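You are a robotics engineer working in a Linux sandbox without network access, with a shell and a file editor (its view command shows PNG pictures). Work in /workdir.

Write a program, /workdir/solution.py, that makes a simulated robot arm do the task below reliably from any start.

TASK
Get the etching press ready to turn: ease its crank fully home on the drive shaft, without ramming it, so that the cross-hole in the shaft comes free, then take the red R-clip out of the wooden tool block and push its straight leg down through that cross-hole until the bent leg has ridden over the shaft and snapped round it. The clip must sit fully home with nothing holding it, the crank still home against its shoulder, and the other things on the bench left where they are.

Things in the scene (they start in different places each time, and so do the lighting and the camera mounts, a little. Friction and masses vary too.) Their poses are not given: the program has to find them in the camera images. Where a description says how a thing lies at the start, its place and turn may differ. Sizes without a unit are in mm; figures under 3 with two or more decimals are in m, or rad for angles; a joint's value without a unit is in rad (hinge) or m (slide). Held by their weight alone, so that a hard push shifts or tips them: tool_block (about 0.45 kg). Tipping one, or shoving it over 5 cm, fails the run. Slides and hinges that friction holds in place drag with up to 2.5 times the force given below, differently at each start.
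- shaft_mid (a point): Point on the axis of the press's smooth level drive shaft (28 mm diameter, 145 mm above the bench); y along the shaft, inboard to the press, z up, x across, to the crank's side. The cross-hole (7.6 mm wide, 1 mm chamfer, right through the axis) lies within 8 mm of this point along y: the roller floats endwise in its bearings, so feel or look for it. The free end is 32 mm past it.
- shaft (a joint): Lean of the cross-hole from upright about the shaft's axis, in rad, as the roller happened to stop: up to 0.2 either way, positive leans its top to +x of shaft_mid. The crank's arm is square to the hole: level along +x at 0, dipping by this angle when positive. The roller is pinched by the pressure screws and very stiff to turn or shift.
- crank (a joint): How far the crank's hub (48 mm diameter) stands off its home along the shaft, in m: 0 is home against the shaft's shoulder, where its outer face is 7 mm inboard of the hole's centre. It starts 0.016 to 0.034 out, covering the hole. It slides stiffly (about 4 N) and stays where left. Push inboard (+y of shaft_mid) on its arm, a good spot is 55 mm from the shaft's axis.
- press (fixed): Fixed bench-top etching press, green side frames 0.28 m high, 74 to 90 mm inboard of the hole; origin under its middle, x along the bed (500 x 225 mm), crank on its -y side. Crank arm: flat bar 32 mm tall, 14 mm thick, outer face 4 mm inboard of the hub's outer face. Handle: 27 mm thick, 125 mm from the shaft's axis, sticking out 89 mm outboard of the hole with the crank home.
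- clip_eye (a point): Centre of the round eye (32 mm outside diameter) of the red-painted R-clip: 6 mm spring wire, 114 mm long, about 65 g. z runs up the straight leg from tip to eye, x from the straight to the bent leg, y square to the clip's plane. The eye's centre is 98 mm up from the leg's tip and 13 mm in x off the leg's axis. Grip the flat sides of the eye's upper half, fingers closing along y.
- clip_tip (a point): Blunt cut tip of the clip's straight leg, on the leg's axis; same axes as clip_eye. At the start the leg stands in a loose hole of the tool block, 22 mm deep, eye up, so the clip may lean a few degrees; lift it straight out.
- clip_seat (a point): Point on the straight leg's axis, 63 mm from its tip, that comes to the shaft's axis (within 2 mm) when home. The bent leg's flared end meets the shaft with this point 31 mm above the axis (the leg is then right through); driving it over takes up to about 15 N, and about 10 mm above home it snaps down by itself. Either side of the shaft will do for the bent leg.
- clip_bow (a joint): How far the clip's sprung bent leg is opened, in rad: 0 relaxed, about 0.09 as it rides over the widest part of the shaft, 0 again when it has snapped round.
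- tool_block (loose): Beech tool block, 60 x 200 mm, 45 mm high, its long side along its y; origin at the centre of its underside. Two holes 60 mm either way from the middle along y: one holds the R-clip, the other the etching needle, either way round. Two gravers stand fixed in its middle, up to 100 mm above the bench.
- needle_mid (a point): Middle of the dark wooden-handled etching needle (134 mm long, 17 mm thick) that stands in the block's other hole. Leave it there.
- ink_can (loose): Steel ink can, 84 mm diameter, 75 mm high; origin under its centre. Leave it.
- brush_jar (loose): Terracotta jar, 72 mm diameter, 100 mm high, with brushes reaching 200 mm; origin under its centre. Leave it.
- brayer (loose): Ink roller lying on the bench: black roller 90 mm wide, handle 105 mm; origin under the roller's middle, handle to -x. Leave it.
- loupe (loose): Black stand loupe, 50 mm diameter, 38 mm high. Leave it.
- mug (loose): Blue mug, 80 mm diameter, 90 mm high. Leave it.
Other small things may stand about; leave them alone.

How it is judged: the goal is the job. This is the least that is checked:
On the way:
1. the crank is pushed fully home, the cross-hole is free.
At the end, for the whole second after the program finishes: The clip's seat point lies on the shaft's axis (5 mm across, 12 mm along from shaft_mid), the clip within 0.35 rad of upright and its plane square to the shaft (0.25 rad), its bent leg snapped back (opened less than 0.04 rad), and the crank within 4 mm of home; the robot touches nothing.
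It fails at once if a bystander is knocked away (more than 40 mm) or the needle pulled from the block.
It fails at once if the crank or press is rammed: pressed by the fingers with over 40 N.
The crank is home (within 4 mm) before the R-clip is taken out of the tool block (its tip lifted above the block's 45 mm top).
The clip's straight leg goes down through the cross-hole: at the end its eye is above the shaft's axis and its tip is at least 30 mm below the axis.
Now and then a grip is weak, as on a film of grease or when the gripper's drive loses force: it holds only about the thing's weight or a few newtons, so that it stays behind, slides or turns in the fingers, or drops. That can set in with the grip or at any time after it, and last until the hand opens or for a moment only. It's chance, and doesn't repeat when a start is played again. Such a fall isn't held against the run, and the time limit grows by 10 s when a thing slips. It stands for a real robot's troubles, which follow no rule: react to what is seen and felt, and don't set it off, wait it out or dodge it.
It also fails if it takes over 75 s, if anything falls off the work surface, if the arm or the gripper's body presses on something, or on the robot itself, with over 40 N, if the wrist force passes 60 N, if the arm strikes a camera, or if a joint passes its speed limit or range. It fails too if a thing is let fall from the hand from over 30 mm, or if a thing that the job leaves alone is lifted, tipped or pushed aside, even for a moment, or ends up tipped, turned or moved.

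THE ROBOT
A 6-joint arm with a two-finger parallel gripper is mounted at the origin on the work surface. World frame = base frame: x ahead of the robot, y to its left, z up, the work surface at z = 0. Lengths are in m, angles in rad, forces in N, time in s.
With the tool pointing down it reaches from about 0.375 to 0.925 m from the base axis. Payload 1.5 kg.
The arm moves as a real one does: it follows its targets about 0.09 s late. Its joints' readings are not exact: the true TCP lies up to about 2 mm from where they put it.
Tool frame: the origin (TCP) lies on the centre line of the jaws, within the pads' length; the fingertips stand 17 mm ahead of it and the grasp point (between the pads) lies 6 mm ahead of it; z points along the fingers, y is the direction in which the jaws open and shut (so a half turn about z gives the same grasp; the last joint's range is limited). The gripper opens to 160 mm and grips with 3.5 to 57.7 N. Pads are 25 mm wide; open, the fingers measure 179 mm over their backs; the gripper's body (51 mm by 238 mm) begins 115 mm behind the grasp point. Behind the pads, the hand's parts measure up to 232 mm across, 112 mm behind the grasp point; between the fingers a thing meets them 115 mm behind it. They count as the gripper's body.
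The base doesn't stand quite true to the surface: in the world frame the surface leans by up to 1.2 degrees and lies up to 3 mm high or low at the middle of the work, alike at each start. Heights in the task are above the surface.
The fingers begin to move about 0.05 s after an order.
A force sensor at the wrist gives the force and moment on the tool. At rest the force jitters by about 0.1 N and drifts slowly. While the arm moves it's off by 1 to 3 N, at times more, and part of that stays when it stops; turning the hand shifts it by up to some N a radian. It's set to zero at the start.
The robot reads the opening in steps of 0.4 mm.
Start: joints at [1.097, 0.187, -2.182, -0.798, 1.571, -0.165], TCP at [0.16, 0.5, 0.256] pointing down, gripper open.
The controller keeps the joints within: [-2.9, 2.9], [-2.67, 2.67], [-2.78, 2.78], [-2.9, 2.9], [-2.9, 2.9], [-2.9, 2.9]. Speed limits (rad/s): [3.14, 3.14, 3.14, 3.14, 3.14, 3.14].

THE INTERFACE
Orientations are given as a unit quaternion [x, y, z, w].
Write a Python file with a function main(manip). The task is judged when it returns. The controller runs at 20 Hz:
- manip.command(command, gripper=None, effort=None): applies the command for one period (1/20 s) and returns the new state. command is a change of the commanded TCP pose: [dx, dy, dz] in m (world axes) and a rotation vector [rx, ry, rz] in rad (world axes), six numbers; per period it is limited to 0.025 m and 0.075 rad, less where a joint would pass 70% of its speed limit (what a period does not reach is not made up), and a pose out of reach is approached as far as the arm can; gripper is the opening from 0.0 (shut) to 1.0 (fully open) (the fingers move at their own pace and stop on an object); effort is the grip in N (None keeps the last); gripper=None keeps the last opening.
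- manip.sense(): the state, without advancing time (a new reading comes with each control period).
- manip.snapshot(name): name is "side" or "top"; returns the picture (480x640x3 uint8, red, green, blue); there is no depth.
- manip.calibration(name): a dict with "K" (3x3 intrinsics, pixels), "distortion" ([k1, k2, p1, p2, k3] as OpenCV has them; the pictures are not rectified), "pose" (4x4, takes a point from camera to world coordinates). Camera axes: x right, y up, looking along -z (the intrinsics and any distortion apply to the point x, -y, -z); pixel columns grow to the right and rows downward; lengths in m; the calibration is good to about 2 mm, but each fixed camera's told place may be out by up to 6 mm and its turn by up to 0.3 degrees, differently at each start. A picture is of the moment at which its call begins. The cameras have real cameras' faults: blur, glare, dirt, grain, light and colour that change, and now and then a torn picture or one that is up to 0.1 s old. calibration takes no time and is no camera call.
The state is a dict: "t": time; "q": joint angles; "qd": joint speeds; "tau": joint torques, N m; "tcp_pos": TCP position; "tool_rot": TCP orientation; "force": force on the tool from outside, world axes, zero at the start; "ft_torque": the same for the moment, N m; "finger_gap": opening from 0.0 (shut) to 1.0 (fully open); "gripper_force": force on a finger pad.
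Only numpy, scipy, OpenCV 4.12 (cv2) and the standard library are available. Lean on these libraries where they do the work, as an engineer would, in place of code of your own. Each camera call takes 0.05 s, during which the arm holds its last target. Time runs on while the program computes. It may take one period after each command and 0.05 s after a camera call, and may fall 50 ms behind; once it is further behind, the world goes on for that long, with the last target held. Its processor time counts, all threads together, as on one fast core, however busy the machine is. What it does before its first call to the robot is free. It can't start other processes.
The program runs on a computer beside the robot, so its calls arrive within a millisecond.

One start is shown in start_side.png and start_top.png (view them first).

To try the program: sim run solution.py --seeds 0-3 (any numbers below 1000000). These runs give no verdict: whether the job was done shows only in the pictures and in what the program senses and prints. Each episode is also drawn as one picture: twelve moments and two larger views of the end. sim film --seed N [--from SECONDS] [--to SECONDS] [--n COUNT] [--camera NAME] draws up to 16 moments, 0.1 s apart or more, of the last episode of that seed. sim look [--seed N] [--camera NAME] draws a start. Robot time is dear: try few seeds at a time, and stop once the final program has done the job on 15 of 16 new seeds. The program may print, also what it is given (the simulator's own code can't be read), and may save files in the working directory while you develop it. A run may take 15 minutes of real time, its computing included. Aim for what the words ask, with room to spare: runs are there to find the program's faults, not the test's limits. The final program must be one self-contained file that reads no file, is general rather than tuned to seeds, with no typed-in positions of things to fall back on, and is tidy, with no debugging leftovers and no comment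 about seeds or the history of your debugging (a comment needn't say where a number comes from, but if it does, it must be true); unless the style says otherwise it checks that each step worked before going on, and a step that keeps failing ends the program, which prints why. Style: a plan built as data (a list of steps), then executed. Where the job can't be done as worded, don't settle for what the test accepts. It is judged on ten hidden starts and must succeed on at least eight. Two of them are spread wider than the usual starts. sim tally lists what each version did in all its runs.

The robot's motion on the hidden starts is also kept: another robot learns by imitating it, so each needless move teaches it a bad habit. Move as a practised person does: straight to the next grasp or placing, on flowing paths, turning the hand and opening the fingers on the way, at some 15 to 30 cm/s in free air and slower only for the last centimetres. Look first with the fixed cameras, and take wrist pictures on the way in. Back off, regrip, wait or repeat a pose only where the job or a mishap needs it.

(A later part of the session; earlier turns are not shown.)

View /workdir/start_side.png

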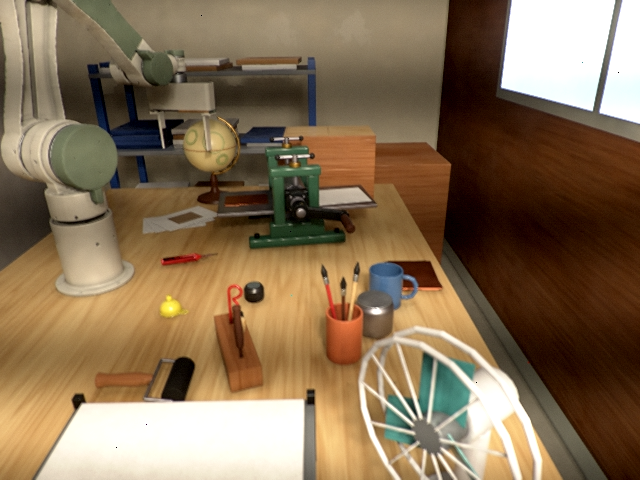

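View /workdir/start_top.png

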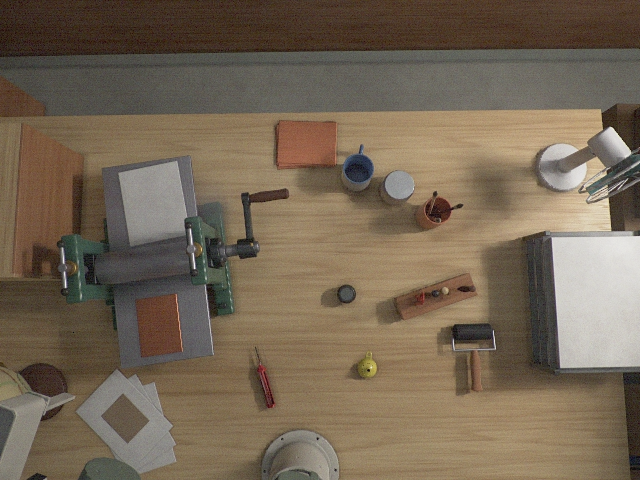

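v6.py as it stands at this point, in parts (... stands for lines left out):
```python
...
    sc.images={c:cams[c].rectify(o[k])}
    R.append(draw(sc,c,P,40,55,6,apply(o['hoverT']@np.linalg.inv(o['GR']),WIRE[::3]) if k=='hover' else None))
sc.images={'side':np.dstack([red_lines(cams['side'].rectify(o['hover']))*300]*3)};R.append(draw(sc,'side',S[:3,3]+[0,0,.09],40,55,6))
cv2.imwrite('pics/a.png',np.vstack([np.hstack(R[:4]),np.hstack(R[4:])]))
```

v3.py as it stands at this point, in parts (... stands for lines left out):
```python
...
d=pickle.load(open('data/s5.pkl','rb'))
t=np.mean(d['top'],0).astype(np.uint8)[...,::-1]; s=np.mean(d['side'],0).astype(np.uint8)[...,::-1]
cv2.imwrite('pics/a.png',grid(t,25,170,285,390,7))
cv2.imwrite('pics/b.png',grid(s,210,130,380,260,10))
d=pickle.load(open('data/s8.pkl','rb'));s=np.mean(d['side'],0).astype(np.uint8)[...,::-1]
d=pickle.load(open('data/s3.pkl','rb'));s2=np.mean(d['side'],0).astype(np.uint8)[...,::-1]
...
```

```bash
cd /workdir; cat > solution.py <<'E'
"""Ease an etching press's crank home and secure it with the R-clip from the tool block.

Models of the press, crank and block are fitted to both cameras' pictures. Pushing the crank
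home tells by touch where the cross-hole lies along the shaft, and a side picture of the clip
held just above the shaft tells where its tip is across it. The job itself is PLAN, at the end.
"""
import itertools
from collections import Counter, namedtuple

import cv2
import numpy as np
from scipy.ndimage import gaussian_filter1d
from scipy.optimize import least_squares
from scipy.spatial import ConvexHull, cKDTree
from scipy.spatial.transform import Rotation

cv2.setNumThreads(1)
MM = 1e-3
PERIOD = 0.05
X, Y, Z = np.eye(3)
inv = np.linalg.inv


class Failure(Exception):
    """A step did not work; the message says why."""


class ClipLost(Failure):
    """The clip is no longer between the fingers."""


def pose(position=(0, 0, 0), rotvec=(0, 0, 0)):
    """A 4x4 transform."""
    matrix = np.eye(4)
    matrix[:3, :3] = cv2.Rodrigues(np.asarray(rotvec, float))[0]
    matrix[:3, 3] = position
    return matrix


def apply(transform, points):
    return np.asarray(points) @ transform[:3, :3].T + transform[:3, 3]


def turn_between(start, end):
    """The rotation vector, in world axes, from one pose to another."""
    return Rotation.from_matrix(end[:3, :3] @ start[:3, :3].T).as_rotvec()


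def at_height(transform, height):
    return pose(Z * (height - transform[2, 3])) @ transform


# ------------------------------------------------------------------ shapes

SHAFT_MID = np.array([0, -231, 145]) * MM     # in the press's frame
SHAFT_RADIUS = 14 * MM
ARM_FACE = 11 * MM                            # the crank arm's outer face, inboard of the hole when home
BLOCK_HOLES = [pose((0, y * MM, 45 * MM)) for y in (-60, 60)]
HOLE_DEPTH = 22 * MM
SEAT = 63 * MM                                # up the clip's leg from its tip
FLARE = 32 * MM                               # tip below the shaft's axis when the bent leg meets the shaft
FINGERTIP = 17 * MM                           # ahead of the TCP
FINGER_HALF_WIDTH = 12.5 * MM
DOWN = pose(rotvec=X * np.pi)
HALF_TURN = pose(rotvec=Z * np.pi)
GRASP = pose((13 * MM, 0, 112 * MM)) @ DOWN   # the tool in the frame of the clip's tip

Part = namedtuple("Part", "link colour corners planes")


def part(link, colour, corners):
    """A convex solid, corners in mm. Its colour says what edge outlines it (None: it only hides things)."""
    corners = np.array(corners, float) * MM
    return Part(link, colour, corners, np.unique(ConvexHull(corners).equations.round(7), axis=0))


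def box(link, colour, xs, ys, zs, bevel=0.0):
    corners = np.array(list(itertools.product(xs, ys, zs)), float)
    inward = np.sign(corners.mean(0) - corners) * bevel
    return part(link, colour, np.unique(np.vstack([corners + inward * (1 - axis) for axis in (X, Y, Z)]), axis=0))


def rod(link, colour, x, z, rings):
    """A round solid along y, from rings of (y, radius)."""
    angles = np.linspace(0, 2 * np.pi, 16, endpoint=False)
    return part(link, colour, [(x + r * np.cos(a), y, z + r * np.sin(a)) for y, r in rings for a in angles])


def side_frame(y):
    return [box("press", "green", (-74, 74), (y - 17, y + 17), (219, 244), 3),
            box("press", "green", (-68, -36), (y - 12, y + 12), (72, 219), 2),
            box("press", "green", (36, 68), (y - 12, y + 12), (72, 219), 2),
            box("press", "green", (-83.5, 83.5), (y - 13, y + 13), (26, 72), 2),
            box("press", "green", (-149, 149), (y - 21, y + 21), (0, 26), 3),
            box("press", None, (-60, 60), (y - 9, y + 9), (266, 284)),
            box("press", None, (-16, 16), (y - 16, y + 16), (244, 258), 5)]


# Sizes that the task does not give were measured in the cameras' pictures.
PARTS = [*side_frame(-135), *side_frame(135),
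         box("press", "plain", (-239, 259), (-112, 112), (97, 102)),
         rod("press", None, 0, 145, [(-168, 37), (150, 37)]),
         rod("shaft", "plain", 0, 0, [(-32, 12.5), (-30, 14), (46.5, 14)]),
         rod("shaft", None, 0, 0, [(46.5, 20), (60, 20)]),
         rod("crank", "dark", 0, 0, [(7, 24), (46.5, 24)]),
         box("crank", "dark", (20, 115), (11, 25), (-16, 16), 1),
         rod("crank", "dark", 125, 0, [(9.5, 16.5), (26, 16.5)]),
         rod("crank", "plain", 125, 0, [(-89, 10), (-85, 13.2), (-20, 12.2), (9.5, 10)]),
         box("block", "plain", (-30, 30), (-100, 100), (0, 45))]


def clip_wire():
    """Points along the clip's wire, 1.5 mm apart, in the frame of its tip."""
    eye = [(13 + 13 * np.cos(a), 98 + 13 * np.sin(a)) for a in np.radians(np.arange(180, -61, -20))]
    bent_leg = [(9.5, 80), (15.5, 71.5), (17.7, 63), (16, 56), (12, 48.5), (14.5, 40), (23, 26)]
    path = np.array([(0, 0), *eye, *bent_leg])
    along = np.r_[0, np.cumsum(np.linalg.norm(np.diff(path, axis=0), axis=1))]
    stations = np.arange(2, along[-1], 1.5)
    return np.c_[np.interp(stations, along, path[:, 0]), 0 * stations, np.interp(stations, along, path[:, 1])] * MM


WIRE = clip_wire()


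# ------------------------------------------------------------------ pictures

class Camera:
    """A calibrated camera whose told pose can be corrected by a small shift and turn."""

    def __init__(self, manip, name):
        self.manip, self.name = manip, name
        calibration = manip.calibration(name)
        self.matrix = np.asarray(calibration["K"], float)
        self.told = np.asarray(calibration["pose"], float) @ np.diag([1.0, -1, -1, 1])
        self.maps = cv2.initUndistortRectifyMap(self.matrix, np.asarray(calibration["distortion"], float), None,
                                                self.matrix, (640, 480), cv2.CV_32FC1)
        self.correct(np.zeros(6))

    def correct(self, error):
        frame = self.told @ pose(error[:3], error[3:])
        self.centre = frame[:3, 3]
        self.rays = self.matrix @ frame[:3, :3].T

    def project(self, points):
        """Pixels of world points in the rectified picture."""
        image = (points - self.centre) @ self.rays.T
        return image[..., :2] / image[..., 2:]

    def picture(self):
        """The median of three pictures (which drops a torn or stale one), without lens distortion."""
        a, b, c = (self.manip.snapshot(self.name) for _ in range(3))
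        median = cv2.max(cv2.min(a, b), cv2.min(cv2.max(a, b), c))
        return cv2.remap(median.astype(np.float32), *self.maps, cv2.INTER_CUBIC, borderMode=cv2.BORDER_REPLICATE)


def sample(image, pixels):
    """Bilinear samples at a 2-D array of pixels."""
    return cv2.remap(image, pixels.astype(np.float32), None, cv2.INTER_LINEAR, borderMode=cv2.BORDER_REPLICATE)


def redness(image, floor=30):
    """High on red paint, low on green paint. A low floor evens out shade, a high one keeps dark things quiet."""
    logs = cv2.log(np.maximum(cv2.GaussianBlur(image, (0, 0), 0.6), 0) + floor)
    return logs @ np.float32([1, -1.5, 0.5]) * (1 + floor / 120)


def red_lines(image, floor=30):
    """Thin red things, with their surroundings taken away."""
    return cv2.morphologyEx(np.maximum(redness(image, floor), 0), cv2.MORPH_TOPHAT, np.ones((9, 9), np.uint8))


def rectangle(x, y, half_x, half_y):
    """A soft-edged rectangle, 1 inside and 0 outside."""
    return np.clip(0.5 + np.minimum(half_x - abs(x), half_y - abs(y)) / 0.006, 0, 1)


def match_pattern(camera, image, height, cell, pattern, reach, yaws, method, count):
    """Search the arm's workspace, at one height, for pattern(x, y). Returns `count` distinct (score, x, y, yaw)."""
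    xs, ys = np.arange(0.1, 1.05, cell), np.arange(-0.75, 0.75, cell)
    plan = sample(image, camera.project(np.stack(np.broadcast_arrays(xs[:, None], ys[None, :], height), -1)))
    half = int(reach / cell)
    u, v = np.mgrid[-half:half + 1, -half:half + 1] * cell
    templates = (pattern(u * np.cos(a) + v * np.sin(a), v * np.cos(a) - u * np.sin(a)) for a in yaws)
    scores = np.array([cv2.matchTemplate(plan, template.astype(np.float32), method) for template in templates])
    best, found = scores.max(0), []
    for _ in range(count):
        i, j = np.unravel_index(best.argmax(), best.shape)
        found.append((float(best[i, j]), xs[i + half], ys[j + half], yaws[scores[:, i, j].argmax()]))
        cv2.circle(best, (int(j), int(i)), int(0.06 / cell), -1e9, -1)
    return found


# ------------------------------------------------------------------ finding the clip

class ClipModel:
    """Clip poses near a nominal one: six values shift it and turn it about a pivot, in its own axes."""

    def __init__(self, nominal, pivot, spread, trials):
        self.frame, self.pivot, self.spread = nominal @ pose(pivot), np.asarray(pivot), np.asarray(spread)
        self.trials = np.array(list(itertools.product(*trials)), float)

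    def place(self, values):
        return self.frame @ pose(values[:3], (*values[3:5], 0)) @ pose(rotvec=values[5] * Z) @ pose(-self.pivot)

    def search(self, views, wire=WIRE):
        """The trial that lays most of the wire on red in (camera, red lines) views: (score, values)."""
        angles = self.trials[:, 3:]
        turns = (Rotation.from_rotvec(angles * (1, 1, 0)) * Rotation.from_rotvec(angles * Z)).as_matrix()
        points = apply(self.frame, (wire[::4] - self.pivot) @ turns.transpose(0, 2, 1) + self.trials[:, None, :3])
        scores = np.prod([sample(lines, camera.project(points)).mean(1) for camera, lines in views], axis=0)
        return scores.max() ** (1 / len(views)), self.trials[scores.argmax()]

    def fit(self, views, start, visible):
        """Refine values against the views, using the wire where visible(world points). Returns (pose, correlation)."""
        wire = WIRE[visible(apply(self.place(start), WIRE))]
        if len(wire) < 20:
            return self.place(start), 0.0
        patches = []
        for camera, lines in views:
            near = np.zeros(lines.shape, np.uint8)
            for pixel in camera.project(apply(self.place(start), wire[::2])).round().astype(int).tolist():
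                cv2.circle(near, pixel, 4, 1, -1)
            rows, columns = np.nonzero(near)
            if len(rows) < 20:
                return self.place(start), 0.0
            seen = lines[rows, columns]
            radius = 3 * MM * camera.matrix[0, 0] / np.linalg.norm(self.frame[:3, 3] - camera.centre)
            patches.append((camera, np.c_[columns, rows], np.minimum(seen / (np.percentile(seen, 93) + 0.02), 1), radius))
        seen = np.concatenate([patch[2] for patch in patches])

        def drawn(values):
            points = apply(self.place(values), wire)
            off_wire = [cKDTree(camera.project(points)).query(pixels)[0] - radius for camera, pixels, _, radius in patches]
            return 0.5 - 0.5 * np.tanh(np.concatenate(off_wire) - 0.2)

        values = least_squares(lambda v: np.r_[(drawn(v) - seen) / 0.4, v / self.spread], start,
                               x_scale=np.minimum(self.spread, 0.1), loss="soft_l1", max_nfev=8, ftol=1e-3).x
        return self.place(values), np.corrcoef(drawn(values), seen)[0, 1]


def clip_in_block(hole):
    """A clip that stands in a hole of the block, leaning a little and turned any way."""
    leans = (-0.05, 0, 0.05)
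    return ClipModel(hole @ pose(-HOLE_DEPTH * Z), HOLE_DEPTH * Z, (0.002, 0.002, 0.001, 0.05, 0.05, 10),
                     ([0], [0], [0], leans, leans, np.arange(-np.pi, np.pi, 0.2)))


def clip_in_hand(expected):
    """A clip between the flat pads, which may have slid or turned in their plane."""
    return ClipModel(expected, (0.01, 0, 0.055), (0.03, 1e-5, 0.02, 1e-4, 0.3, 1e-4),
                     (np.arange(-0.03, 0.0301, 0.002), [0], np.arange(-0.018, 0.025, 0.003), [0],
                      np.arange(-0.48, 0.481, 0.08), [0]))


def clip_in_shaft(shaft):
    """A clip whose leg is some way down the cross-hole, its bent leg to either side."""
    return ClipModel(shaft @ pose(-SEAT * Z), SEAT * Z, (0.001, 1e-4, 0.1, 1e-3, 0.05, 10),
                     ([0], [0], np.arange(-0.004, 0.05, 0.002), [0], (-0.05, 0, 0.05), (0, np.pi)))


# ------------------------------------------------------------------ finding the press and the block

class Scene:
    """Poses of bench, press, crank and block, and the cameras' errors, fitted together to both pictures' edges."""

    BENCH, PRESS, LEAN, FLOAT, CRANK, BLOCK = slice(0, 3), slice(3, 6), 6, 7, 8, slice(9, 12)
    CAMERA = {"top": slice(12, 18), "side": slice(18, 24)}
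    SPREAD = np.array([0.003, 0.012, 0.012, 9, 9, 9, 9, 0.008, 9, 9, 9, 9] + 2 * (3 * [0.003] + 3 * [0.002]))
    Match = namedtuple("Match", "camera link points normals edges weights")

    def __init__(self, cameras, images):
        self.cameras, self.images = cameras, images
        self.matches = []
        self.felt_face = None
        self.adopt(np.zeros(24))

    def adopt(self, state):
        """Take on a state. Shaft and crank have their origin at the hole's centre (the crank when it is home)."""
        self.state = state.copy()
        for name, camera in self.cameras.items():
            camera.correct(state[self.CAMERA[name]])
        height, roll, pitch = state[self.BENCH]
        bench = pose((0.55, 0, height), (roll, pitch, 0)) @ pose((-0.55, 0, 0))
        press, block = (bench @ pose((x, y, 0), Z * yaw) for x, y, yaw in (state[self.PRESS], state[self.BLOCK]))
        shaft, crank = (press @ pose(SHAFT_MID + Y * state[k], Y * state[self.LEAN]) for k in (self.FLOAT, self.CRANK))
        self.links = {"bench": bench, "press": press, "shaft": shaft, "crank": crank, "block": block}

    def set(self, index, value):
        self.state[index] = value
        self.adopt(self.state)

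    def sight_lines(self, camera, points, solids):
        """For each solid and world point: whether the sight line meets the solid before the point, and at all."""
        before, at_all = [], []
        for solid in solids:
            local = inv(self.links[solid.link])
            eye = apply(local, camera.centre)
            rate = solid.planes[:, :3] @ (apply(local, points) - eye).T
            cross = -(solid.planes[:, :3] @ eye + solid.planes[:, 3])[:, None] / (rate + 1e-12)
            enter, leave = np.where(rate < 0, cross, 0).max(0), np.where(rate > 0, cross, 9).min(0)
            at_all.append(enter < leave)
            before.append((enter < leave) & (enter < 1))
        return np.array(before), np.array(at_all)

    def outline(self, camera, link):
        """Yield the visible outline of a link as (colour, points on the link, outward normals in the picture)."""
        solids = [solid for solid in PARTS if (solid.link == "block") == (link == "block")]
        points, normals, colours = [], [], []
        for solid in solids:
            if solid.link == link and solid.colour:
                pixels = camera.project(apply(self.links[link], solid.corners))
                start = cv2.convexHull(pixels.astype(np.float32), returnPoints=False)[:, 0]
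                end = np.roll(start, -1)
                sides = pixels[end] - pixels[start]
                lengths = np.linalg.norm(sides, axis=1) + 1e-9
                stations = np.arange(0, lengths.sum(), 3.0 if link == "press" else 2.0)
                k = np.searchsorted(np.cumsum(lengths), stations)
                short = ((np.cumsum(lengths)[k] - stations) / lengths[k])[:, None]
                points.append(short * solid.corners[start[k]] + (1 - short) * solid.corners[end[k]])
                normals.append(sides[k, ::-1] * (1, -1) / lengths[k, None])
                colours += [solid.colour] * len(k)
        points, normals, colours = np.vstack(points), np.vstack(normals), np.array(colours)
        world = apply(self.links[link], points)
        two_pixels_out = world + 2 * ((world - camera.centre) @ camera.rays[2:].T) * (normals @ inv(camera.rays)[:, :2].T)
        before, at_all = self.sight_lines(camera, two_pixels_out, solids)
        for colour in np.unique(colours):
            alike = [colour != "plain" and colour == (solid.colour or "dark") for solid in solids]
            keep = (colours == colour) & ~before.any(0) & ~at_all[alike].any(0)
            if keep.any():
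                yield colour, points[keep], normals[keep]

    def edge_strength(self, camera, colour, pixels, normals):
        """How much the picture looks like the edge of a part of that colour, at (point, trial) pixels."""
        image, step = self.images[camera.name], 0.8 * normals[:, None]
        change = sample(image, pixels - step) - sample(image, pixels + step)
        if colour == "green":
            return np.maximum(change @ np.float32([-1, 1, 0]), 0)
        if colour == "dark":
            return np.maximum(change @ np.float32([-1, -1, -1]) / 3, 0)
        return np.sqrt(change ** 2 @ np.float32([1, 1, 1]) / 3)

    def best_move(self, link, moves):
        """Which of some small moves, in the link's own frame, lays its outline best on the pictures' edges."""
        frames, score = self.links[link] @ np.array(moves), 0
        for camera in self.cameras.values():
            for colour, points, normals in self.outline(camera, link):
                world = (frames[:, :3, :3] @ points.T).transpose(2, 0, 1) + frames[:, :3, 3]
                score = score + np.sqrt(self.edge_strength(camera, colour, camera.project(world), normals)).sum(0)
        return np.argmax(score)

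    def match(self, links, reach):
        """Pair each outline point with the picture's edge along its normal, within `reach` pixels."""
        offsets = np.arange(-reach, reach + 0.1, 0.5)
        self.matches = [match for match in self.matches if match.link not in links]
        for camera, link in itertools.product(self.cameras.values(), links):
            for colour, points, normals in self.outline(camera, link):
                pixels = camera.project(apply(self.links[link], points))
                strength = self.edge_strength(camera, colour, pixels[:, None] + offsets[:, None] * normals[:, None], normals)
                peak = (strength * np.exp(-0.5 * (offsets / reach) ** 2)).argmax(1)
                k = np.clip(peak, 1, len(offsets) - 2)
                a, b, c = (strength[np.arange(len(k)), k + step] for step in (-1, 0, 1))
                found = offsets[k] + 0.5 * np.clip(0.5 * (c - a) / np.maximum(2 * b - a - c, 1e-6), -1, 1)
                weights = (peak == k) * b ** 2 / (b ** 2 + 8.0 ** 2)
                self.matches.append(self.Match(camera, link, points, normals, (pixels * normals).sum(1) + found, weights))

    def misfit(self, match):
        """Pixel distances of outline points from their edges."""
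        return (match.camera.project(apply(self.links[match.link], match.points)) * match.normals).sum(1) - match.edges

    def solve(self, tolerance):
        """One reweighted least-squares pass over the edges, the priors and the felt face of the crank's arm."""
        weights = [m.weights / np.hypot(1, self.misfit(m) / tolerance) for m in self.matches]

        def residuals(state):
            self.adopt(state)
            rows = [w * self.misfit(m) for w, m in zip(weights, self.matches)] + [state / self.SPREAD]
            if self.felt_face is not None:
                rows.append([(apply(inv(self.links["shaft"]), self.felt_face)[1] - ARM_FACE) / (0.1 * MM)])
            return np.concatenate(rows)

        start = self.state.copy()
        misfit = residuals(start)
        jacobian = np.array([residuals(start + step) - misfit for step in 1e-6 * np.eye(len(start))]).T / 1e-6
        self.adopt(start - np.linalg.solve(jacobian.T @ jacobian, jacobian.T @ misfit))

    def refine(self, links, reaches):
        for reach in reaches:
            self.match(links, reach)
            self.solve(reach / 4)

    def agreement(self, link):
        """The share of a link's outline that lies on an edge of the pictures."""
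        on_edge = [(abs(self.misfit(m)) < 0.8) & (m.weights > 0.3) for m in self.matches if m.link == link]
        return np.concatenate(on_edge).mean() if on_edge else 0.0

    def top_redness(self):
        red = redness(self.images["top"])
        return red - np.median(red[::8, ::8])

    def find_press(self):
        def frame_tops(x, y):
            return rectangle(x, abs(y) - 0.135, 0.074, 0.022) - 0.5 * rectangle(x, abs(y) - 0.135, 0.11, 0.03)

        green = np.clip(-self.top_redness() - 0.06, 0, 0.18)
        best, = match_pattern(self.cameras["top"], green, 0.24, 0.007, frame_tops, 0.19,
                              np.arange(-0.8, 0.81, 0.08), cv2.TM_CCOEFF, 1)
        self.set(self.PRESS, best[1:])
        self.set(self.CRANK, -0.025)
        self.refine(["press"], (7, 5, 3))

    def find_crank(self):
        slides, leans = np.arange(-0.024, 0.0241, 0.002), np.arange(-0.3, 0.301, 0.015)
        for index, values, moves in 2 * [(self.CRANK, slides, [pose(Y * v) for v in slides]),
                                         (self.LEAN, leans, [pose(rotvec=Y * v) for v in leans])]:
            self.set(index, self.state[index] + values[self.best_move("crank", moves)])
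        self.refine(["shaft", "crank"], (4, 2.5))

    def find_block(self, views):
        """Of the places that look like the block from above, take the one with a clip in it."""
        def top_face(x, y):
            return rectangle(x, y, 0.03, 0.1) - 0.43 * rectangle(x, y, 0.055, 0.125)

        def promise(place):
            block = self.links["bench"] @ pose((*place[1:3], 0), Z * place[3])
            return place[0] ** 2 * max(clip_in_block(block @ hole).search(blurred)[0] for hole in BLOCK_HOLES)

        blurred = [(camera, cv2.GaussianBlur(lines, (0, 0), 1.5)) for camera, lines in views]
        places = match_pattern(self.cameras["top"], np.clip(self.top_redness(), -0.07, 0.2), 0.04, 0.006, top_face,
                               0.13, np.arange(-1.57, 1.57, 0.08), cv2.TM_CCOEFF_NORMED, 6)
        self.set(self.BLOCK, max(places, key=promise)[1:])
        shifts = np.arange(-0.012, 0.0121, 0.003)
        trials = list(itertools.product(shifts, shifts, np.arange(-0.08, 0.081, 0.04)))
        x, y, yaw = trials[self.best_move("block", [pose((x, y, 0), Z * yaw) for x, y, yaw in trials])]
        self.set(self.BLOCK, (*apply(self.links["block"], (x, y, 0))[:2], self.state[self.BLOCK][2] + yaw))
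        self.refine(["block"], (3, 2))


# ------------------------------------------------------------------ the arm

class Arm:
    """Keeps track of the commanded pose and moves it along smooth paths."""

    START = (0.16, 0.5, 0.256)    # the first commanded position; the arm rests a little off it
    OPENING = 0.16
    TURN_RATE = 1.1

    def __init__(self, manip):
        self.manip = manip
        self.state = manip.sense()
        self.target = pose(self.START, Z * np.arctan2(self.pose[1, 0], self.pose[0, 0])) @ DOWN

    @property
    def pose(self):
        return pose(self.state["tcp_pos"], Rotation.from_quat(self.state["tool_rot"]).as_rotvec())

    @property
    def force(self):
        return np.asarray(self.state["force"])

    @property
    def gap(self):
        return self.state["finger_gap"] * self.OPENING

    def step(self, target, gap=None, effort=None):
        change = np.r_[target[:3, 3] - self.target[:3, 3], turn_between(self.target, target)]
        self.state = self.manip.command(change, None if gap is None else gap / self.OPENING, effort)
        self.target = target

    def shift(self, change=(0, 0, 0), gap=None, effort=None):
        self.step(pose(change) @ self.target, gap, effort)

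    def settle(self):
        for _ in range(8):
            self.shift()
            if np.abs(self.state["qd"]).max() < 0.01:
                break

    def glide(self, legs, smoothing=0.15, stop=None):
        """Flow through legs of (pose, speed, finger gap or None), corners rounded. Brakes early once stop() is true."""
        start = self.target
        knots = np.array([np.r_[p[:3, 3], turn_between(start, p)] for p in [start] + [leg[0] for leg in legs]])
        moves = np.diff(knots, axis=0)
        durations = np.maximum(np.linalg.norm(moves[:, :3], axis=1) / [leg[1] for leg in legs],
                               np.linalg.norm(moves[:, 3:], axis=1) / self.TURN_RATE)
        arrivals = np.r_[0, np.cumsum(durations + 1e-6)]
        times = np.arange(-2 * smoothing, arrivals[-1] + 2 * smoothing + PERIOD, PERIOD)
        path = np.array([np.interp(times, arrivals, column) for column in knots.T]).T
        path = gaussian_filter1d(path, smoothing / PERIOD, axis=0, mode="nearest", truncate=2.0)
        for time, point in zip(times, path):
            before = self.target[:3, 3]
            leg = legs[np.clip(np.searchsorted(arrivals, time) - 1, 0, len(legs) - 1)]
            self.step(pose(point[:3], point[3:]) @ pose(-start[:3, 3]) @ start, leg[2])
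            if stop is not None and stop():
                pace = self.target[:3, 3] - before
                for share in (0.75, 0.5, 0.25):
                    self.shift(share * pace)
                return False
        return True


# ------------------------------------------------------------------ the job

FAST, SLOW = 0.28, 0.10           # m/s, in free air and close to things
CLEAR = 0.215                     # a height above everything on the bench but the press
OVER_PRESS = 0.335                # a TCP height at which the fingertips clear the press
OPEN, AJAR = 0.04, 0.022          # finger gaps for taking the clip and for letting it go
GRIP = 50.0                       # N
HOVER = SHAFT_RADIUS + 18 * MM    # the clip's tip above the shaft's axis for the last look


def facing(transform, direction):
    """A pose or its half turn about z, whichever has its x axis towards `direction`."""
    return transform if transform[:3, 0] @ direction >= 0 else transform @ HALF_TURN


class Job:
    """The steps of the plan. Each raises Failure unless it worked."""

    def __init__(self, manip):
        self.arm = Arm(manip)
        self.cameras = {name: Camera(manip, name) for name in ("top", "side")}
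        self.scene = None
        self.standing = None      # the clip's pose on the block
        self.held = None          # the clip's pose in the tool's frame
        self.zero = np.zeros(3)   # the wrist force when nothing is touched

    @property
    def shaft(self):
        return self.scene.links["shaft"]

    def tip(self):
        """The held clip's tip in the hole's frame."""
        return (inv(self.shaft) @ self.arm.pose @ self.held)[:3, 3]

    def load(self):
        """The contact force in the hole's frame."""
        return (self.arm.force - self.zero) @ self.shaft[:3, :3]

    def nudge(self, change):
        """Move by `change` in the hole's frame with the clip in hand."""
        self.arm.shift(self.shaft[:3, :3] @ change)
        self.check_held()

    def empty_handed(self):
        return self.arm.gap < 2.5 * MM

    def check_held(self):
        if self.empty_handed():
            raise ClipLost("the clip has slipped out of the fingers")

    def side_view(self):
        camera = self.cameras["side"]
        return [(camera, red_lines(camera.picture(), floor=200))]

    def see_standing(self, views, holes):
        """Find the clip in one of the block's holes, and remember how it stands."""
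        block = self.scene.links["block"]
        blurred = [(camera, cv2.GaussianBlur(lines, (0, 0), 0.8)) for camera, lines in views]
        models = [clip_in_block(block @ hole) for hole in holes]
        model, (_, values) = max(((m, m.search(blurred)) for m in models), key=lambda found: found[1][0])
        clip, quality = model.fit(views, values, lambda points: apply(inv(block), points)[:, 2] > 0.046)
        if quality > 0.55:
            self.standing = inv(block) @ clip
        return quality > 0.55

    def see_in_hand(self):
        """Measure how the clip sits between the fingers."""
        views, tool = self.side_view(), self.arm.pose
        model = clip_in_hand(tool @ self.held)
        clip, quality = model.fit(views, model.search(views)[1],
                                  lambda points: apply(inv(tool), points)[:, 2] > FINGERTIP + 4 * MM)
        if quality < 0.55:
            raise Failure("the clip cannot be made out in the hand")
        self.held = inv(tool) @ clip

    def see_in_shaft(self):
        """The pose of the clip in the cross-hole, or None if it is not seen there."""
        views, model, tool = self.side_view(), clip_in_shaft(self.shaft), self.arm.pose

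        def visible(points):
            past_shaft = np.linalg.norm(apply(inv(self.shaft), points)[:, ::2] + (0, 0.009), axis=1) > SHAFT_RADIUS
            return past_shaft & (apply(inv(tool), points)[:, 2] > FINGERTIP + 4 * MM)

        clip, quality = model.fit(views, model.search(views)[1], visible)
        return clip if quality > 0.55 else None

    def close_on(self, clip):
        """Close the fingers on a clip whose pose is known."""
        self.arm.settle()
        self.held = inv(self.arm.pose) @ clip
        for _ in range(16):
            before = self.arm.gap
            self.arm.shift(gap=0.0, effort=GRIP)
            if self.arm.gap < 9 * MM and abs(self.arm.gap - before) < 0.5 * MM:
                break
        self.check_held()
        if self.arm.gap > 9 * MM:
            raise ClipLost("the fingers have closed on something thicker than the clip")
        # The flat pads pull the clip into their middle plane.
        across = np.cross(Y, self.held[:3, 2]) * np.sign(self.held[0, 0])
        self.held[:3, 0] = across / np.linalg.norm(across) * -1
        self.held[:3, 2] = self.held[:3, 2] * (1, 0, 1) / np.linalg.norm(across)
        self.held[:3, 1] = np.cross(self.held[:3, 2], self.held[:3, 0])
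        self.held[1, 3] = 0

    # The steps.

    def survey(self):
        images = {name: camera.picture() for name, camera in self.cameras.items()}
        views = [(camera, red_lines(images[name])) for name, camera in self.cameras.items()]
        self.scene = scene = Scene(self.cameras, images)
        scene.find_press()
        scene.find_crank()
        scene.find_block(views)
        scene.refine(["press", "shaft", "crank", "block"], (2, 2))
        for link, needed in (("press", 0.5), ("crank", 0.45), ("block", 0.25)):
            if scene.agreement(link) < needed:
                raise Failure(f"the {link} cannot be made out in the pictures")
        if not self.see_standing(views, BLOCK_HOLES):
            raise Failure("the clip cannot be made out in the tool block")

    def reach_crank(self):
        """Fly over the press and bring the shut fingers down outboard of the crank's arm, the hand's long side across the shaft."""
        press = self.scene.links["press"]
        ready = press @ pose(rotvec=Z * np.pi / 2) @ DOWN
        ready[:3, 3] = apply(self.scene.links["crank"], (0.055, ARM_FACE - FINGER_HALF_WIDTH - 0.012, 0)) + 0.014 * Z
        above = at_height(pose(-0.02 * press[:3, 1]) @ ready, OVER_PRESS)
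        climb = at_height(pose(0.3 * (above[:3, 3] - self.arm.target[:3, 3])) @ self.arm.target, OVER_PRESS)
        self.arm.glide([(climb, FAST, 0.0), (above, FAST, 0.0), (pose(0.04 * Z) @ ready, FAST, 0.0), (ready, 0.13, 0.0)])
        if np.linalg.norm(self.arm.force) > 10:
            raise Failure("the hand met something on its way to the crank")

    def push_crank(self):
        """Push along the shaft, ever slower as the force grows, until the crank stands against its shoulder."""
        self.zero = self.arm.force
        stations = []
        for tick in range(120):
            load = self.load()
            face = apply(self.arm.pose, (0, 0, 0)) + FINGER_HALF_WIDTH * self.shaft[:3, 1]
            stations.append(apply(inv(self.shaft), face)[1] - ARM_FACE)
            if -load[1] > 13.5 and stations[-1] - stations[-4:][0] < 0.25 * MM:
                break
            if stations[-1] > 0.02 or np.linalg.norm(load) > 30:
                raise Failure("the crank did not stop against its shoulder")
            speed = min(0.012 * (tick + 1), 0.04) * np.clip(1 + load[1] / 19, 0, 1)
            self.arm.shift(self.shaft[:3, :3] @ (speed * PERIOD * Y + 2e-5 * load * (1, 0, 1)))
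        else:
            raise Failure("the crank does not slide home")
        if stations[-1] < -0.013:
            raise Failure("the crank has stuck short of home")
        self.scene.felt_face = face
        self.scene.solve(0.5)

    def clip_grasp(self):
        """Where to grip the standing clip: (tool pose, clip pose once the pads have set it upright)."""
        block = self.scene.links["block"]
        clip = block @ self.standing
        pitch = np.arcsin(-clip[:3, 0] @ block[:3, 2])
        heading = np.arctan2(self.standing[1, 0], self.standing[0, 0])
        upright = block @ pose(apply(self.standing, 0.011 * Z), Z * heading) @ pose(rotvec=Y * pitch) @ pose(-0.011 * Z)
        return facing(upright @ GRASP, X), upright

    def reach_clip(self):
        grasp, _ = self.clip_grasp()
        outboard = -self.shaft[:3, 1]
        off = pose(0.02 * outboard) @ self.arm.target
        height = CLEAR + FINGERTIP
        self.arm.glide([(off, 0.12, None), (at_height(pose(0.04 * outboard) @ off, height), FAST, None),
                        (at_height(grasp, height), FAST, OPEN), (pose(0.025 * Z) @ grasp, FAST, OPEN), (grasp, SLOW, OPEN)])

    def grip_clip(self):
        self.close_on(self.clip_grasp()[1])

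    def over_hole(self, height):
        """The tool pose that holds the clip in line with the hole, its tip at `height` above the shaft's axis."""
        return facing(self.shaft @ pose(height * Z), (self.arm.target @ self.held)[:3, 0]) @ inv(self.held)

    def carry_clip(self):
        """Lift the clip straight out of the block and bring it over the hole."""
        start, hover = self.arm.target, self.over_hole(HOVER)
        height = CLEAR + GRASP[2, 3]
        self.arm.glide([(pose(0.03 * Z) @ start, SLOW, None), (at_height(start, height - 0.04), FAST, None),
                        (at_height(pose(0.15 * (hover[:3, 3] - start[:3, 3])) @ start, height), FAST, None),
                        (self.over_hole(HOVER + 0.03), FAST, None), (hover, 0.15, None)], stop=self.empty_handed)
        self.check_held()

    def aim_clip(self):
        self.arm.settle()
        self.see_in_hand()
        self.zero = self.arm.force
        self.arm.glide([(self.over_hole(SHAFT_RADIUS + 5 * MM), 0.07, None)], smoothing=0.08)
        self.check_held()

    def thread_leg(self):
        """Lower the tip into the hole; if it lands beside it, feel for the hole in a widening spiral."""
        aim, angle, searching = np.zeros(2), 0.0, False
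        for _ in range(260):
            tip, load = self.tip(), self.load()
            if tip[2] < SHAFT_RADIUS - 6 * MM and load[2] < 1.0:
                return
            if tip[2] < -2 * MM:
                raise Failure("the clip gives way between the fingers")
            searching |= load[2] > 1.5
            if tip[2] < SHAFT_RADIUS - 4 * MM:
                sideways = 6e-5 * load[:2]
            else:
                if searching and load[2] > 0.7:
                    radius = 0.6 * MM + 1.5 * MM * angle / (2 * np.pi)
                    if radius > 5.5 * MM:
                        break
                    angle += min(0.6 * MM / radius, 0.5)
                    aim = np.minimum(radius * np.array([np.cos(angle), np.sin(angle)]), (1, 3.5 * MM))
                sideways = np.clip(0.25 * (aim - tip[:2]), -0.8 * MM, 0.8 * MM)
            self.nudge(np.r_[sideways, np.clip((load[2] - 2.5) * (1.2e-4 if load[2] > 0.7 else 2.8e-4), -1, 0.5 * MM)])
        raise Failure("the tip does not find the hole")

    def drive_home(self):
        """Push the leg through and the bent leg over the shaft."""
        speed, peak = 0.015, 0.0
        for _ in range(140):
            depth, load = -self.tip()[2], self.load()
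            peak = max(peak, load[2])
            lead = speed * 0.1
            if depth + lead > SEAT or (depth > SEAT - 5 * MM and load[2] > 8):
                break
            if load[2] > 30:
                raise Failure("the clip jams on the shaft")
            wanted = 0.06 if depth + lead < FLARE - 4 * MM else 0.035 if depth < SEAT - 8 * MM else 0.02
            speed = min(speed + 0.012, wanted * np.clip(1 - load[2] / 36, 0, 1))
            self.nudge(np.r_[(5e-5 if depth < FLARE else 1e-5) * load[:2], -speed * PERIOD])
        else:
            raise Failure("the clip does not go down")
        self.arm.settle()
        if peak < 5 and self.see_in_shaft() is None:
            raise Failure("the clip's leg is not in the hole")

    def let_go(self):
        for _ in range(10):
            self.arm.shift(gap=AJAR)
            if self.arm.gap > 12 * MM:
                break
        self.arm.glide([(self.arm.target @ pose(-0.06 * Z), 0.18, AJAR)], smoothing=0.1)

    def check_seated(self):
        clip = self.see_in_shaft()
        if clip is None:
            raise ClipLost("the clip is not on the shaft")
        proud = apply(inv(self.shaft) @ clip, SEAT * Z)[2]
        if proud > 5 * MM:
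            raise Failure(f"the clip stands {proud / MM:.0f} mm proud")

    # Steps that only a mishap calls for.

    def regrip_on_shaft(self):
        clip = self.see_in_shaft()
        if clip is None:
            raise ClipLost("the clip is not on the shaft")
        clip = facing(self.shaft @ pose(Z * (inv(self.shaft) @ clip)[2, 3]), clip[:3, 0])
        grasp = facing(clip @ GRASP, self.arm.target[:3, 0])
        self.arm.glide([(grasp @ pose(-0.022 * Z), 0.15, 0.03), (grasp, SLOW, 0.03)], smoothing=0.1)
        self.zero = self.arm.force
        self.close_on(clip)

    def back_off(self):
        self.arm.glide([(pose(self.shaft[:3, 2] * max(HOVER - self.tip()[2], 0)) @ self.arm.target, SLOW, None)], smoothing=0.1)
        self.check_held()

    def find_lost_clip(self):
        grasp, _ = self.clip_grasp()
        self.arm.glide([(at_height(self.arm.target, max(self.arm.target[2, 3], grasp[2, 3] + 0.04)), 0.15, OPEN)], smoothing=0.1)
        camera = self.cameras["side"]
        if not self.see_standing([(camera, red_lines(camera.picture()))], [BLOCK_HOLES[int(self.standing[1, 3] > 0)]]):
            raise Failure("the clip is not in the block")
        grasp, _ = self.clip_grasp()
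        self.arm.glide([(pose(0.025 * Z) @ grasp, FAST, OPEN), (grasp, SLOW, OPEN)], smoothing=0.1)


Step = namedtuple("Step", "action then on_failure tries")

PLAN = [
    Step("survey", "reach_crank", "survey", 4),
    Step("reach_crank", "push_crank", None, 1),
    Step("push_crank", "reach_clip", None, 1),
    Step("reach_clip", "grip_clip", None, 1),
    Step("grip_clip", "carry_clip", None, 3),
    Step("carry_clip", "aim_clip", None, 4),
    Step("aim_clip", "thread_leg", "aim_clip", 4),
    Step("thread_leg", "drive_home", "back_off", 4),
    Step("drive_home", "let_go", "back_off", 4),
    Step("let_go", "check_seated", None, 1),
    Step("check_seated", None, "regrip_on_shaft", 4),
    Step("regrip_on_shaft", "drive_home", None, 3),
    Step("back_off", "aim_clip", None, 2),
    Step("find_lost_clip", "grip_clip", "find_lost_clip", 2),
]


def main(manip):
    job, steps, failures = Job(manip), {step.action: step for step in PLAN}, Counter()
    step = PLAN[0]
    while step is not None:
        try:
            getattr(job, step.action)()
            step = steps.get(step.then)
        except Failure as failure:
            print(f"{step.action}: {failure}")
            failures[step.action] += 1
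            remedy = "find_lost_clip" if isinstance(failure, ClipLost) else step.on_failure
            if remedy is None or failures[step.action] >= step.tries:
                print(f"Giving up at step '{step.action}': {failure}.")
                return
            step = steps[remedy]
    print("Done: the crank is home and the clip is seated.")
E
python3 - <<'E'
s=open('/workdir/solution.py').read()
a=s.index("        # The flat pads pull");b=s.index("    # The steps.")
s=s[:a]+'''        # The flat pads pull the clip into their middle plane.
        pitch = np.arctan2(-self.held[0, 2], -self.held[2, 2])
        self.held = pose(self.held[:3, 3] * (1, 0, 1), Y * pitch) @ facing(DOWN, self.held[:3, 0])

'''+s[b:]
open('/workdir/solution.py','w').write(s)
E
cat > devtail.py <<'E'

import pickle as _p, time as _t
_main=main
class _Rec:
    def __init__(s,m): s.m=m;s.log=[];s.pics=[];s.tag='';s.job=None;s.ev=[]
    def sense(s): return s.m.sense()
    def calibration(s,n): return s.m.calibration(n)
    def snapshot(s,n):
        im=s.m.snapshot(n);s.pics.append((s.tag,n,s.m.sense(),im));return im
    def command(s,c,g=None,e=None):
        st=s.m.command(c,g,e);s.log.append((s.tag,s.job.arm.target.copy(),st));return st
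def main(m):
    r=_Rec(m)
    def wrap(name):
        f=getattr(Job,name)
        def g(self):
            r.job=self;r.tag=name
            try: return f(self)
            finally: r.ev.append((name,m.sense()['t'],None if self.scene is None else self.scene.state.copy(),None if self.held is None else self.held.copy(),self.arm.pose,self.standing))
        return g
    orig={st.action:getattr(Job,st.action) for st in PLAN}
    for n in orig: setattr(Job,n,wrap(n))
    fit=ClipModel.fit;Q=[]
    def fit2(self,*a,**k):
        o=fit(self,*a,**k);Q.append('%s %.2f'%(r.tag[:8],o[1]));return o
    ClipModel.fit=fit2
    try: _main(r)
    finally:
        ClipModel.fit=fit
        for n in orig: setattr(Job,n,orig[n])
        key='%d'%(abs(m.calibration('top')['pose'][0,3])*1e7%1e5)
        print('key',key,' '.join('%s@%.1f'%(e[0][:8],e[1]) for e in r.ev));print(Q)
        _p.dump(dict(log=r.log,pics=r.pics,ev=r.ev,cal={c:m.calibration(c) for c in('top','side')}),open(f'runs/{key}.pkl','wb'))
E
mkdir -p runs; cat > off.py <<'E'
from solution import *
import solution,pickle,time,sys,glob
np.set_printoptions(precision=1,suppress=True,linewidth=220)
class Fake:
    def __init__(s,f,order=(0,1,2)):
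        d=pickle.load(open(f,'rb'));s.d=d
        if 'pics' in d:
            s.cal=d['cal'];s.q={c:[p[3] for p in d['pics'] if p[1]==c] for c in s.cal};s.s=d['pics'][0][2]
        else: s.cal={c:d[c+'_cal'] for c in('top','side')};s.q={c:[d[c][k] for k in order] for c in s.cal};s.s=d['s']
    def sense(s):return s.s
    def calibration(s,n):return s.cal[n]
    def snapshot(s,n):return s.q[n].pop(0)
def draw(sc,name,centre,w,h,z,extra=None,img=None):
    cam=sc.cameras[name];c=cam.project(centre).astype(int);x0,y0=max(c[0]-w,0),max(c[1]-h,0)
    im=np.pad(sc.images[name] if img is None else img,((0,200),(0,200),(0,0)))
    o=cv2.resize((255*(im[y0:y0+2*h,x0:x0+2*w,::-1].clip(0,255)/255)**.75).astype(np.uint8),None,fx=z,fy=z,interpolation=cv2.INTER_CUBIC)
    for m in sc.matches if img is None else []:
        if m.camera is cam:
            for q,rr,ww in zip(cam.project(apply(sc.links[m.link],m.points)),sc.misfit(m),m.weights): cv2.circle(o,tuple(((q-(x0,y0)+.5)*z).astype(int).tolist()),1,(0,255,255) if abs(rr)<.8 and ww>.3 else (255,0,255),-1)
    if extra is not None:
        for q in cam.project(extra): cv2.circle(o,tuple(((q-(x0,y0)+.5)*z).astype(int).tolist()),1,(255,255,0),-1)
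    return o
def sheet(T,n,f):
    T=T+[T[0]*0]*(-len(T)%n);cv2.imwrite(f,np.vstack([np.hstack(T[i:i+n]) for i in range(0,len(T),n)]))
if __name__=='__main__':
    T=[];B=[]
    for f in sys.argv[1:]:
        j=Job(Fake(f));t=time.process_time()
        try:j.survey()
        except Failure as e: print('FAIL',e)
        sc=j.scene;print(f,sc.state[:12]*1e3,np.array([sc.agreement(l) for l in('press','shaft','crank','block')])*100,'%.2f'%(time.process_time()-t))
        T.append(draw(sc,'side',apply(sc.links['crank'],[.06,-.02,0]),40,24,6))
        P=None if j.standing is None else apply(sc.links['block']@j.standing,WIRE[::3]);c=apply(sc.links['block'],[0,0,.06])
        B.append(np.hstack([draw(sc,'top',c,48,48,3,P),draw(sc,'side',c,48,48,3,P)]))
    sheet(T,4,'pics/a.png');sheet(B,3,'pics/b.png')
E
export OPENBLAS_NUM_THREADS=1; python3 off.py data/s{0,1,2,3,4,5,6,7,8,9,10,11}.pkl
```

View /workdir/pics/a.png

View /workdir/pics/b.png

```text
data/s0.pkl [  -1.9   -1.1   -9.2  514.3  348.2 -194.4  167.6    4.7  -23.2  415.3 -199.2  531.4] [81.6 86.7 83.1 86.7] 0.23
data/s1.pkl [  -3.4   -2.1   -8.7  439.9  357.5  179.7  -26.4   -2.7  -34.9  481.7 -213.8   28. ] [75.4 73.3 79.7 76.4] 0.23
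data/s2.pkl [  -0.1   -5.2  -15.9  599.4  351.5  118.3  194.7   -2.   -29.2  485.  -346.5 -192.2] [80.6 90.9 81.9 74.4] 0.23
data/s3.pkl [  -1.5   -9.9  -14.4  495.   245.4   32.2   -3.4   -4.6  -31.8  548.1 -361.   133.1] [84.5 73.3 76.1 87.8] 0.22
data/s4.pkl [  -2.3   -3.5  -11.4  605.8  176.6   -9.3  161.1   -5.3  -39.8  553.5 -232.8  721. ] [86.8 93.3 73.8 81.3] 0.22
data/s5.pkl [  -2.4   -5.1  -12.4  491.4  379.3    0.4  -96.4   -0.2  -17.6  565.2 -217.8  410.4] [85.4 83.3 83.8 81.1] 0.21
data/s6.pkl [  -1.5   -8.6  -10.4  443.7  308.1  -46.5   63.9    6.6  -21.6  410.4 -203.6 -355. ] [78.1 83.9 80.4 86.7] 0.21
data/s7.pkl [  -1.6   -6.8  -15.7  658.2  278.7 -106.6  160.1   -3.3  -20.4  422.2 -249.3 -217.1] [85.4 90.3 78.9 92.6] 0.22
data/s8.pkl [  -1.4   -6.1  -10.8  546.4  332.   114.4  -28.3    5.7  -18.9  465.1 -377.6 -334.6] [83.6 93.5 93.  81.8] 0.22
data/s9.pkl [  -2.2   -3.4  -10.3  475.2  367.1  164.2 -121.5   -2.1  -24.1  499.3 -382.2  195.8] [83.9 90.3 85.5 80.1] 0.22
data/s10.pkl [   0.2   -2.8  -10.8  663.4  270.5 -141.7 -132.3   -0.1  -29.2  509.2 -271.4  175.7] [89.1 93.3 78.9 87.3] 0.21
data/s11.pkl [   0.4   -7.4   -9.2  477.5  356.4   81.9 -179.6   -2.6  -22.3  428.6 -397.3 -677. ] [85.6 83.9 84.3 63.4] 0.21
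```

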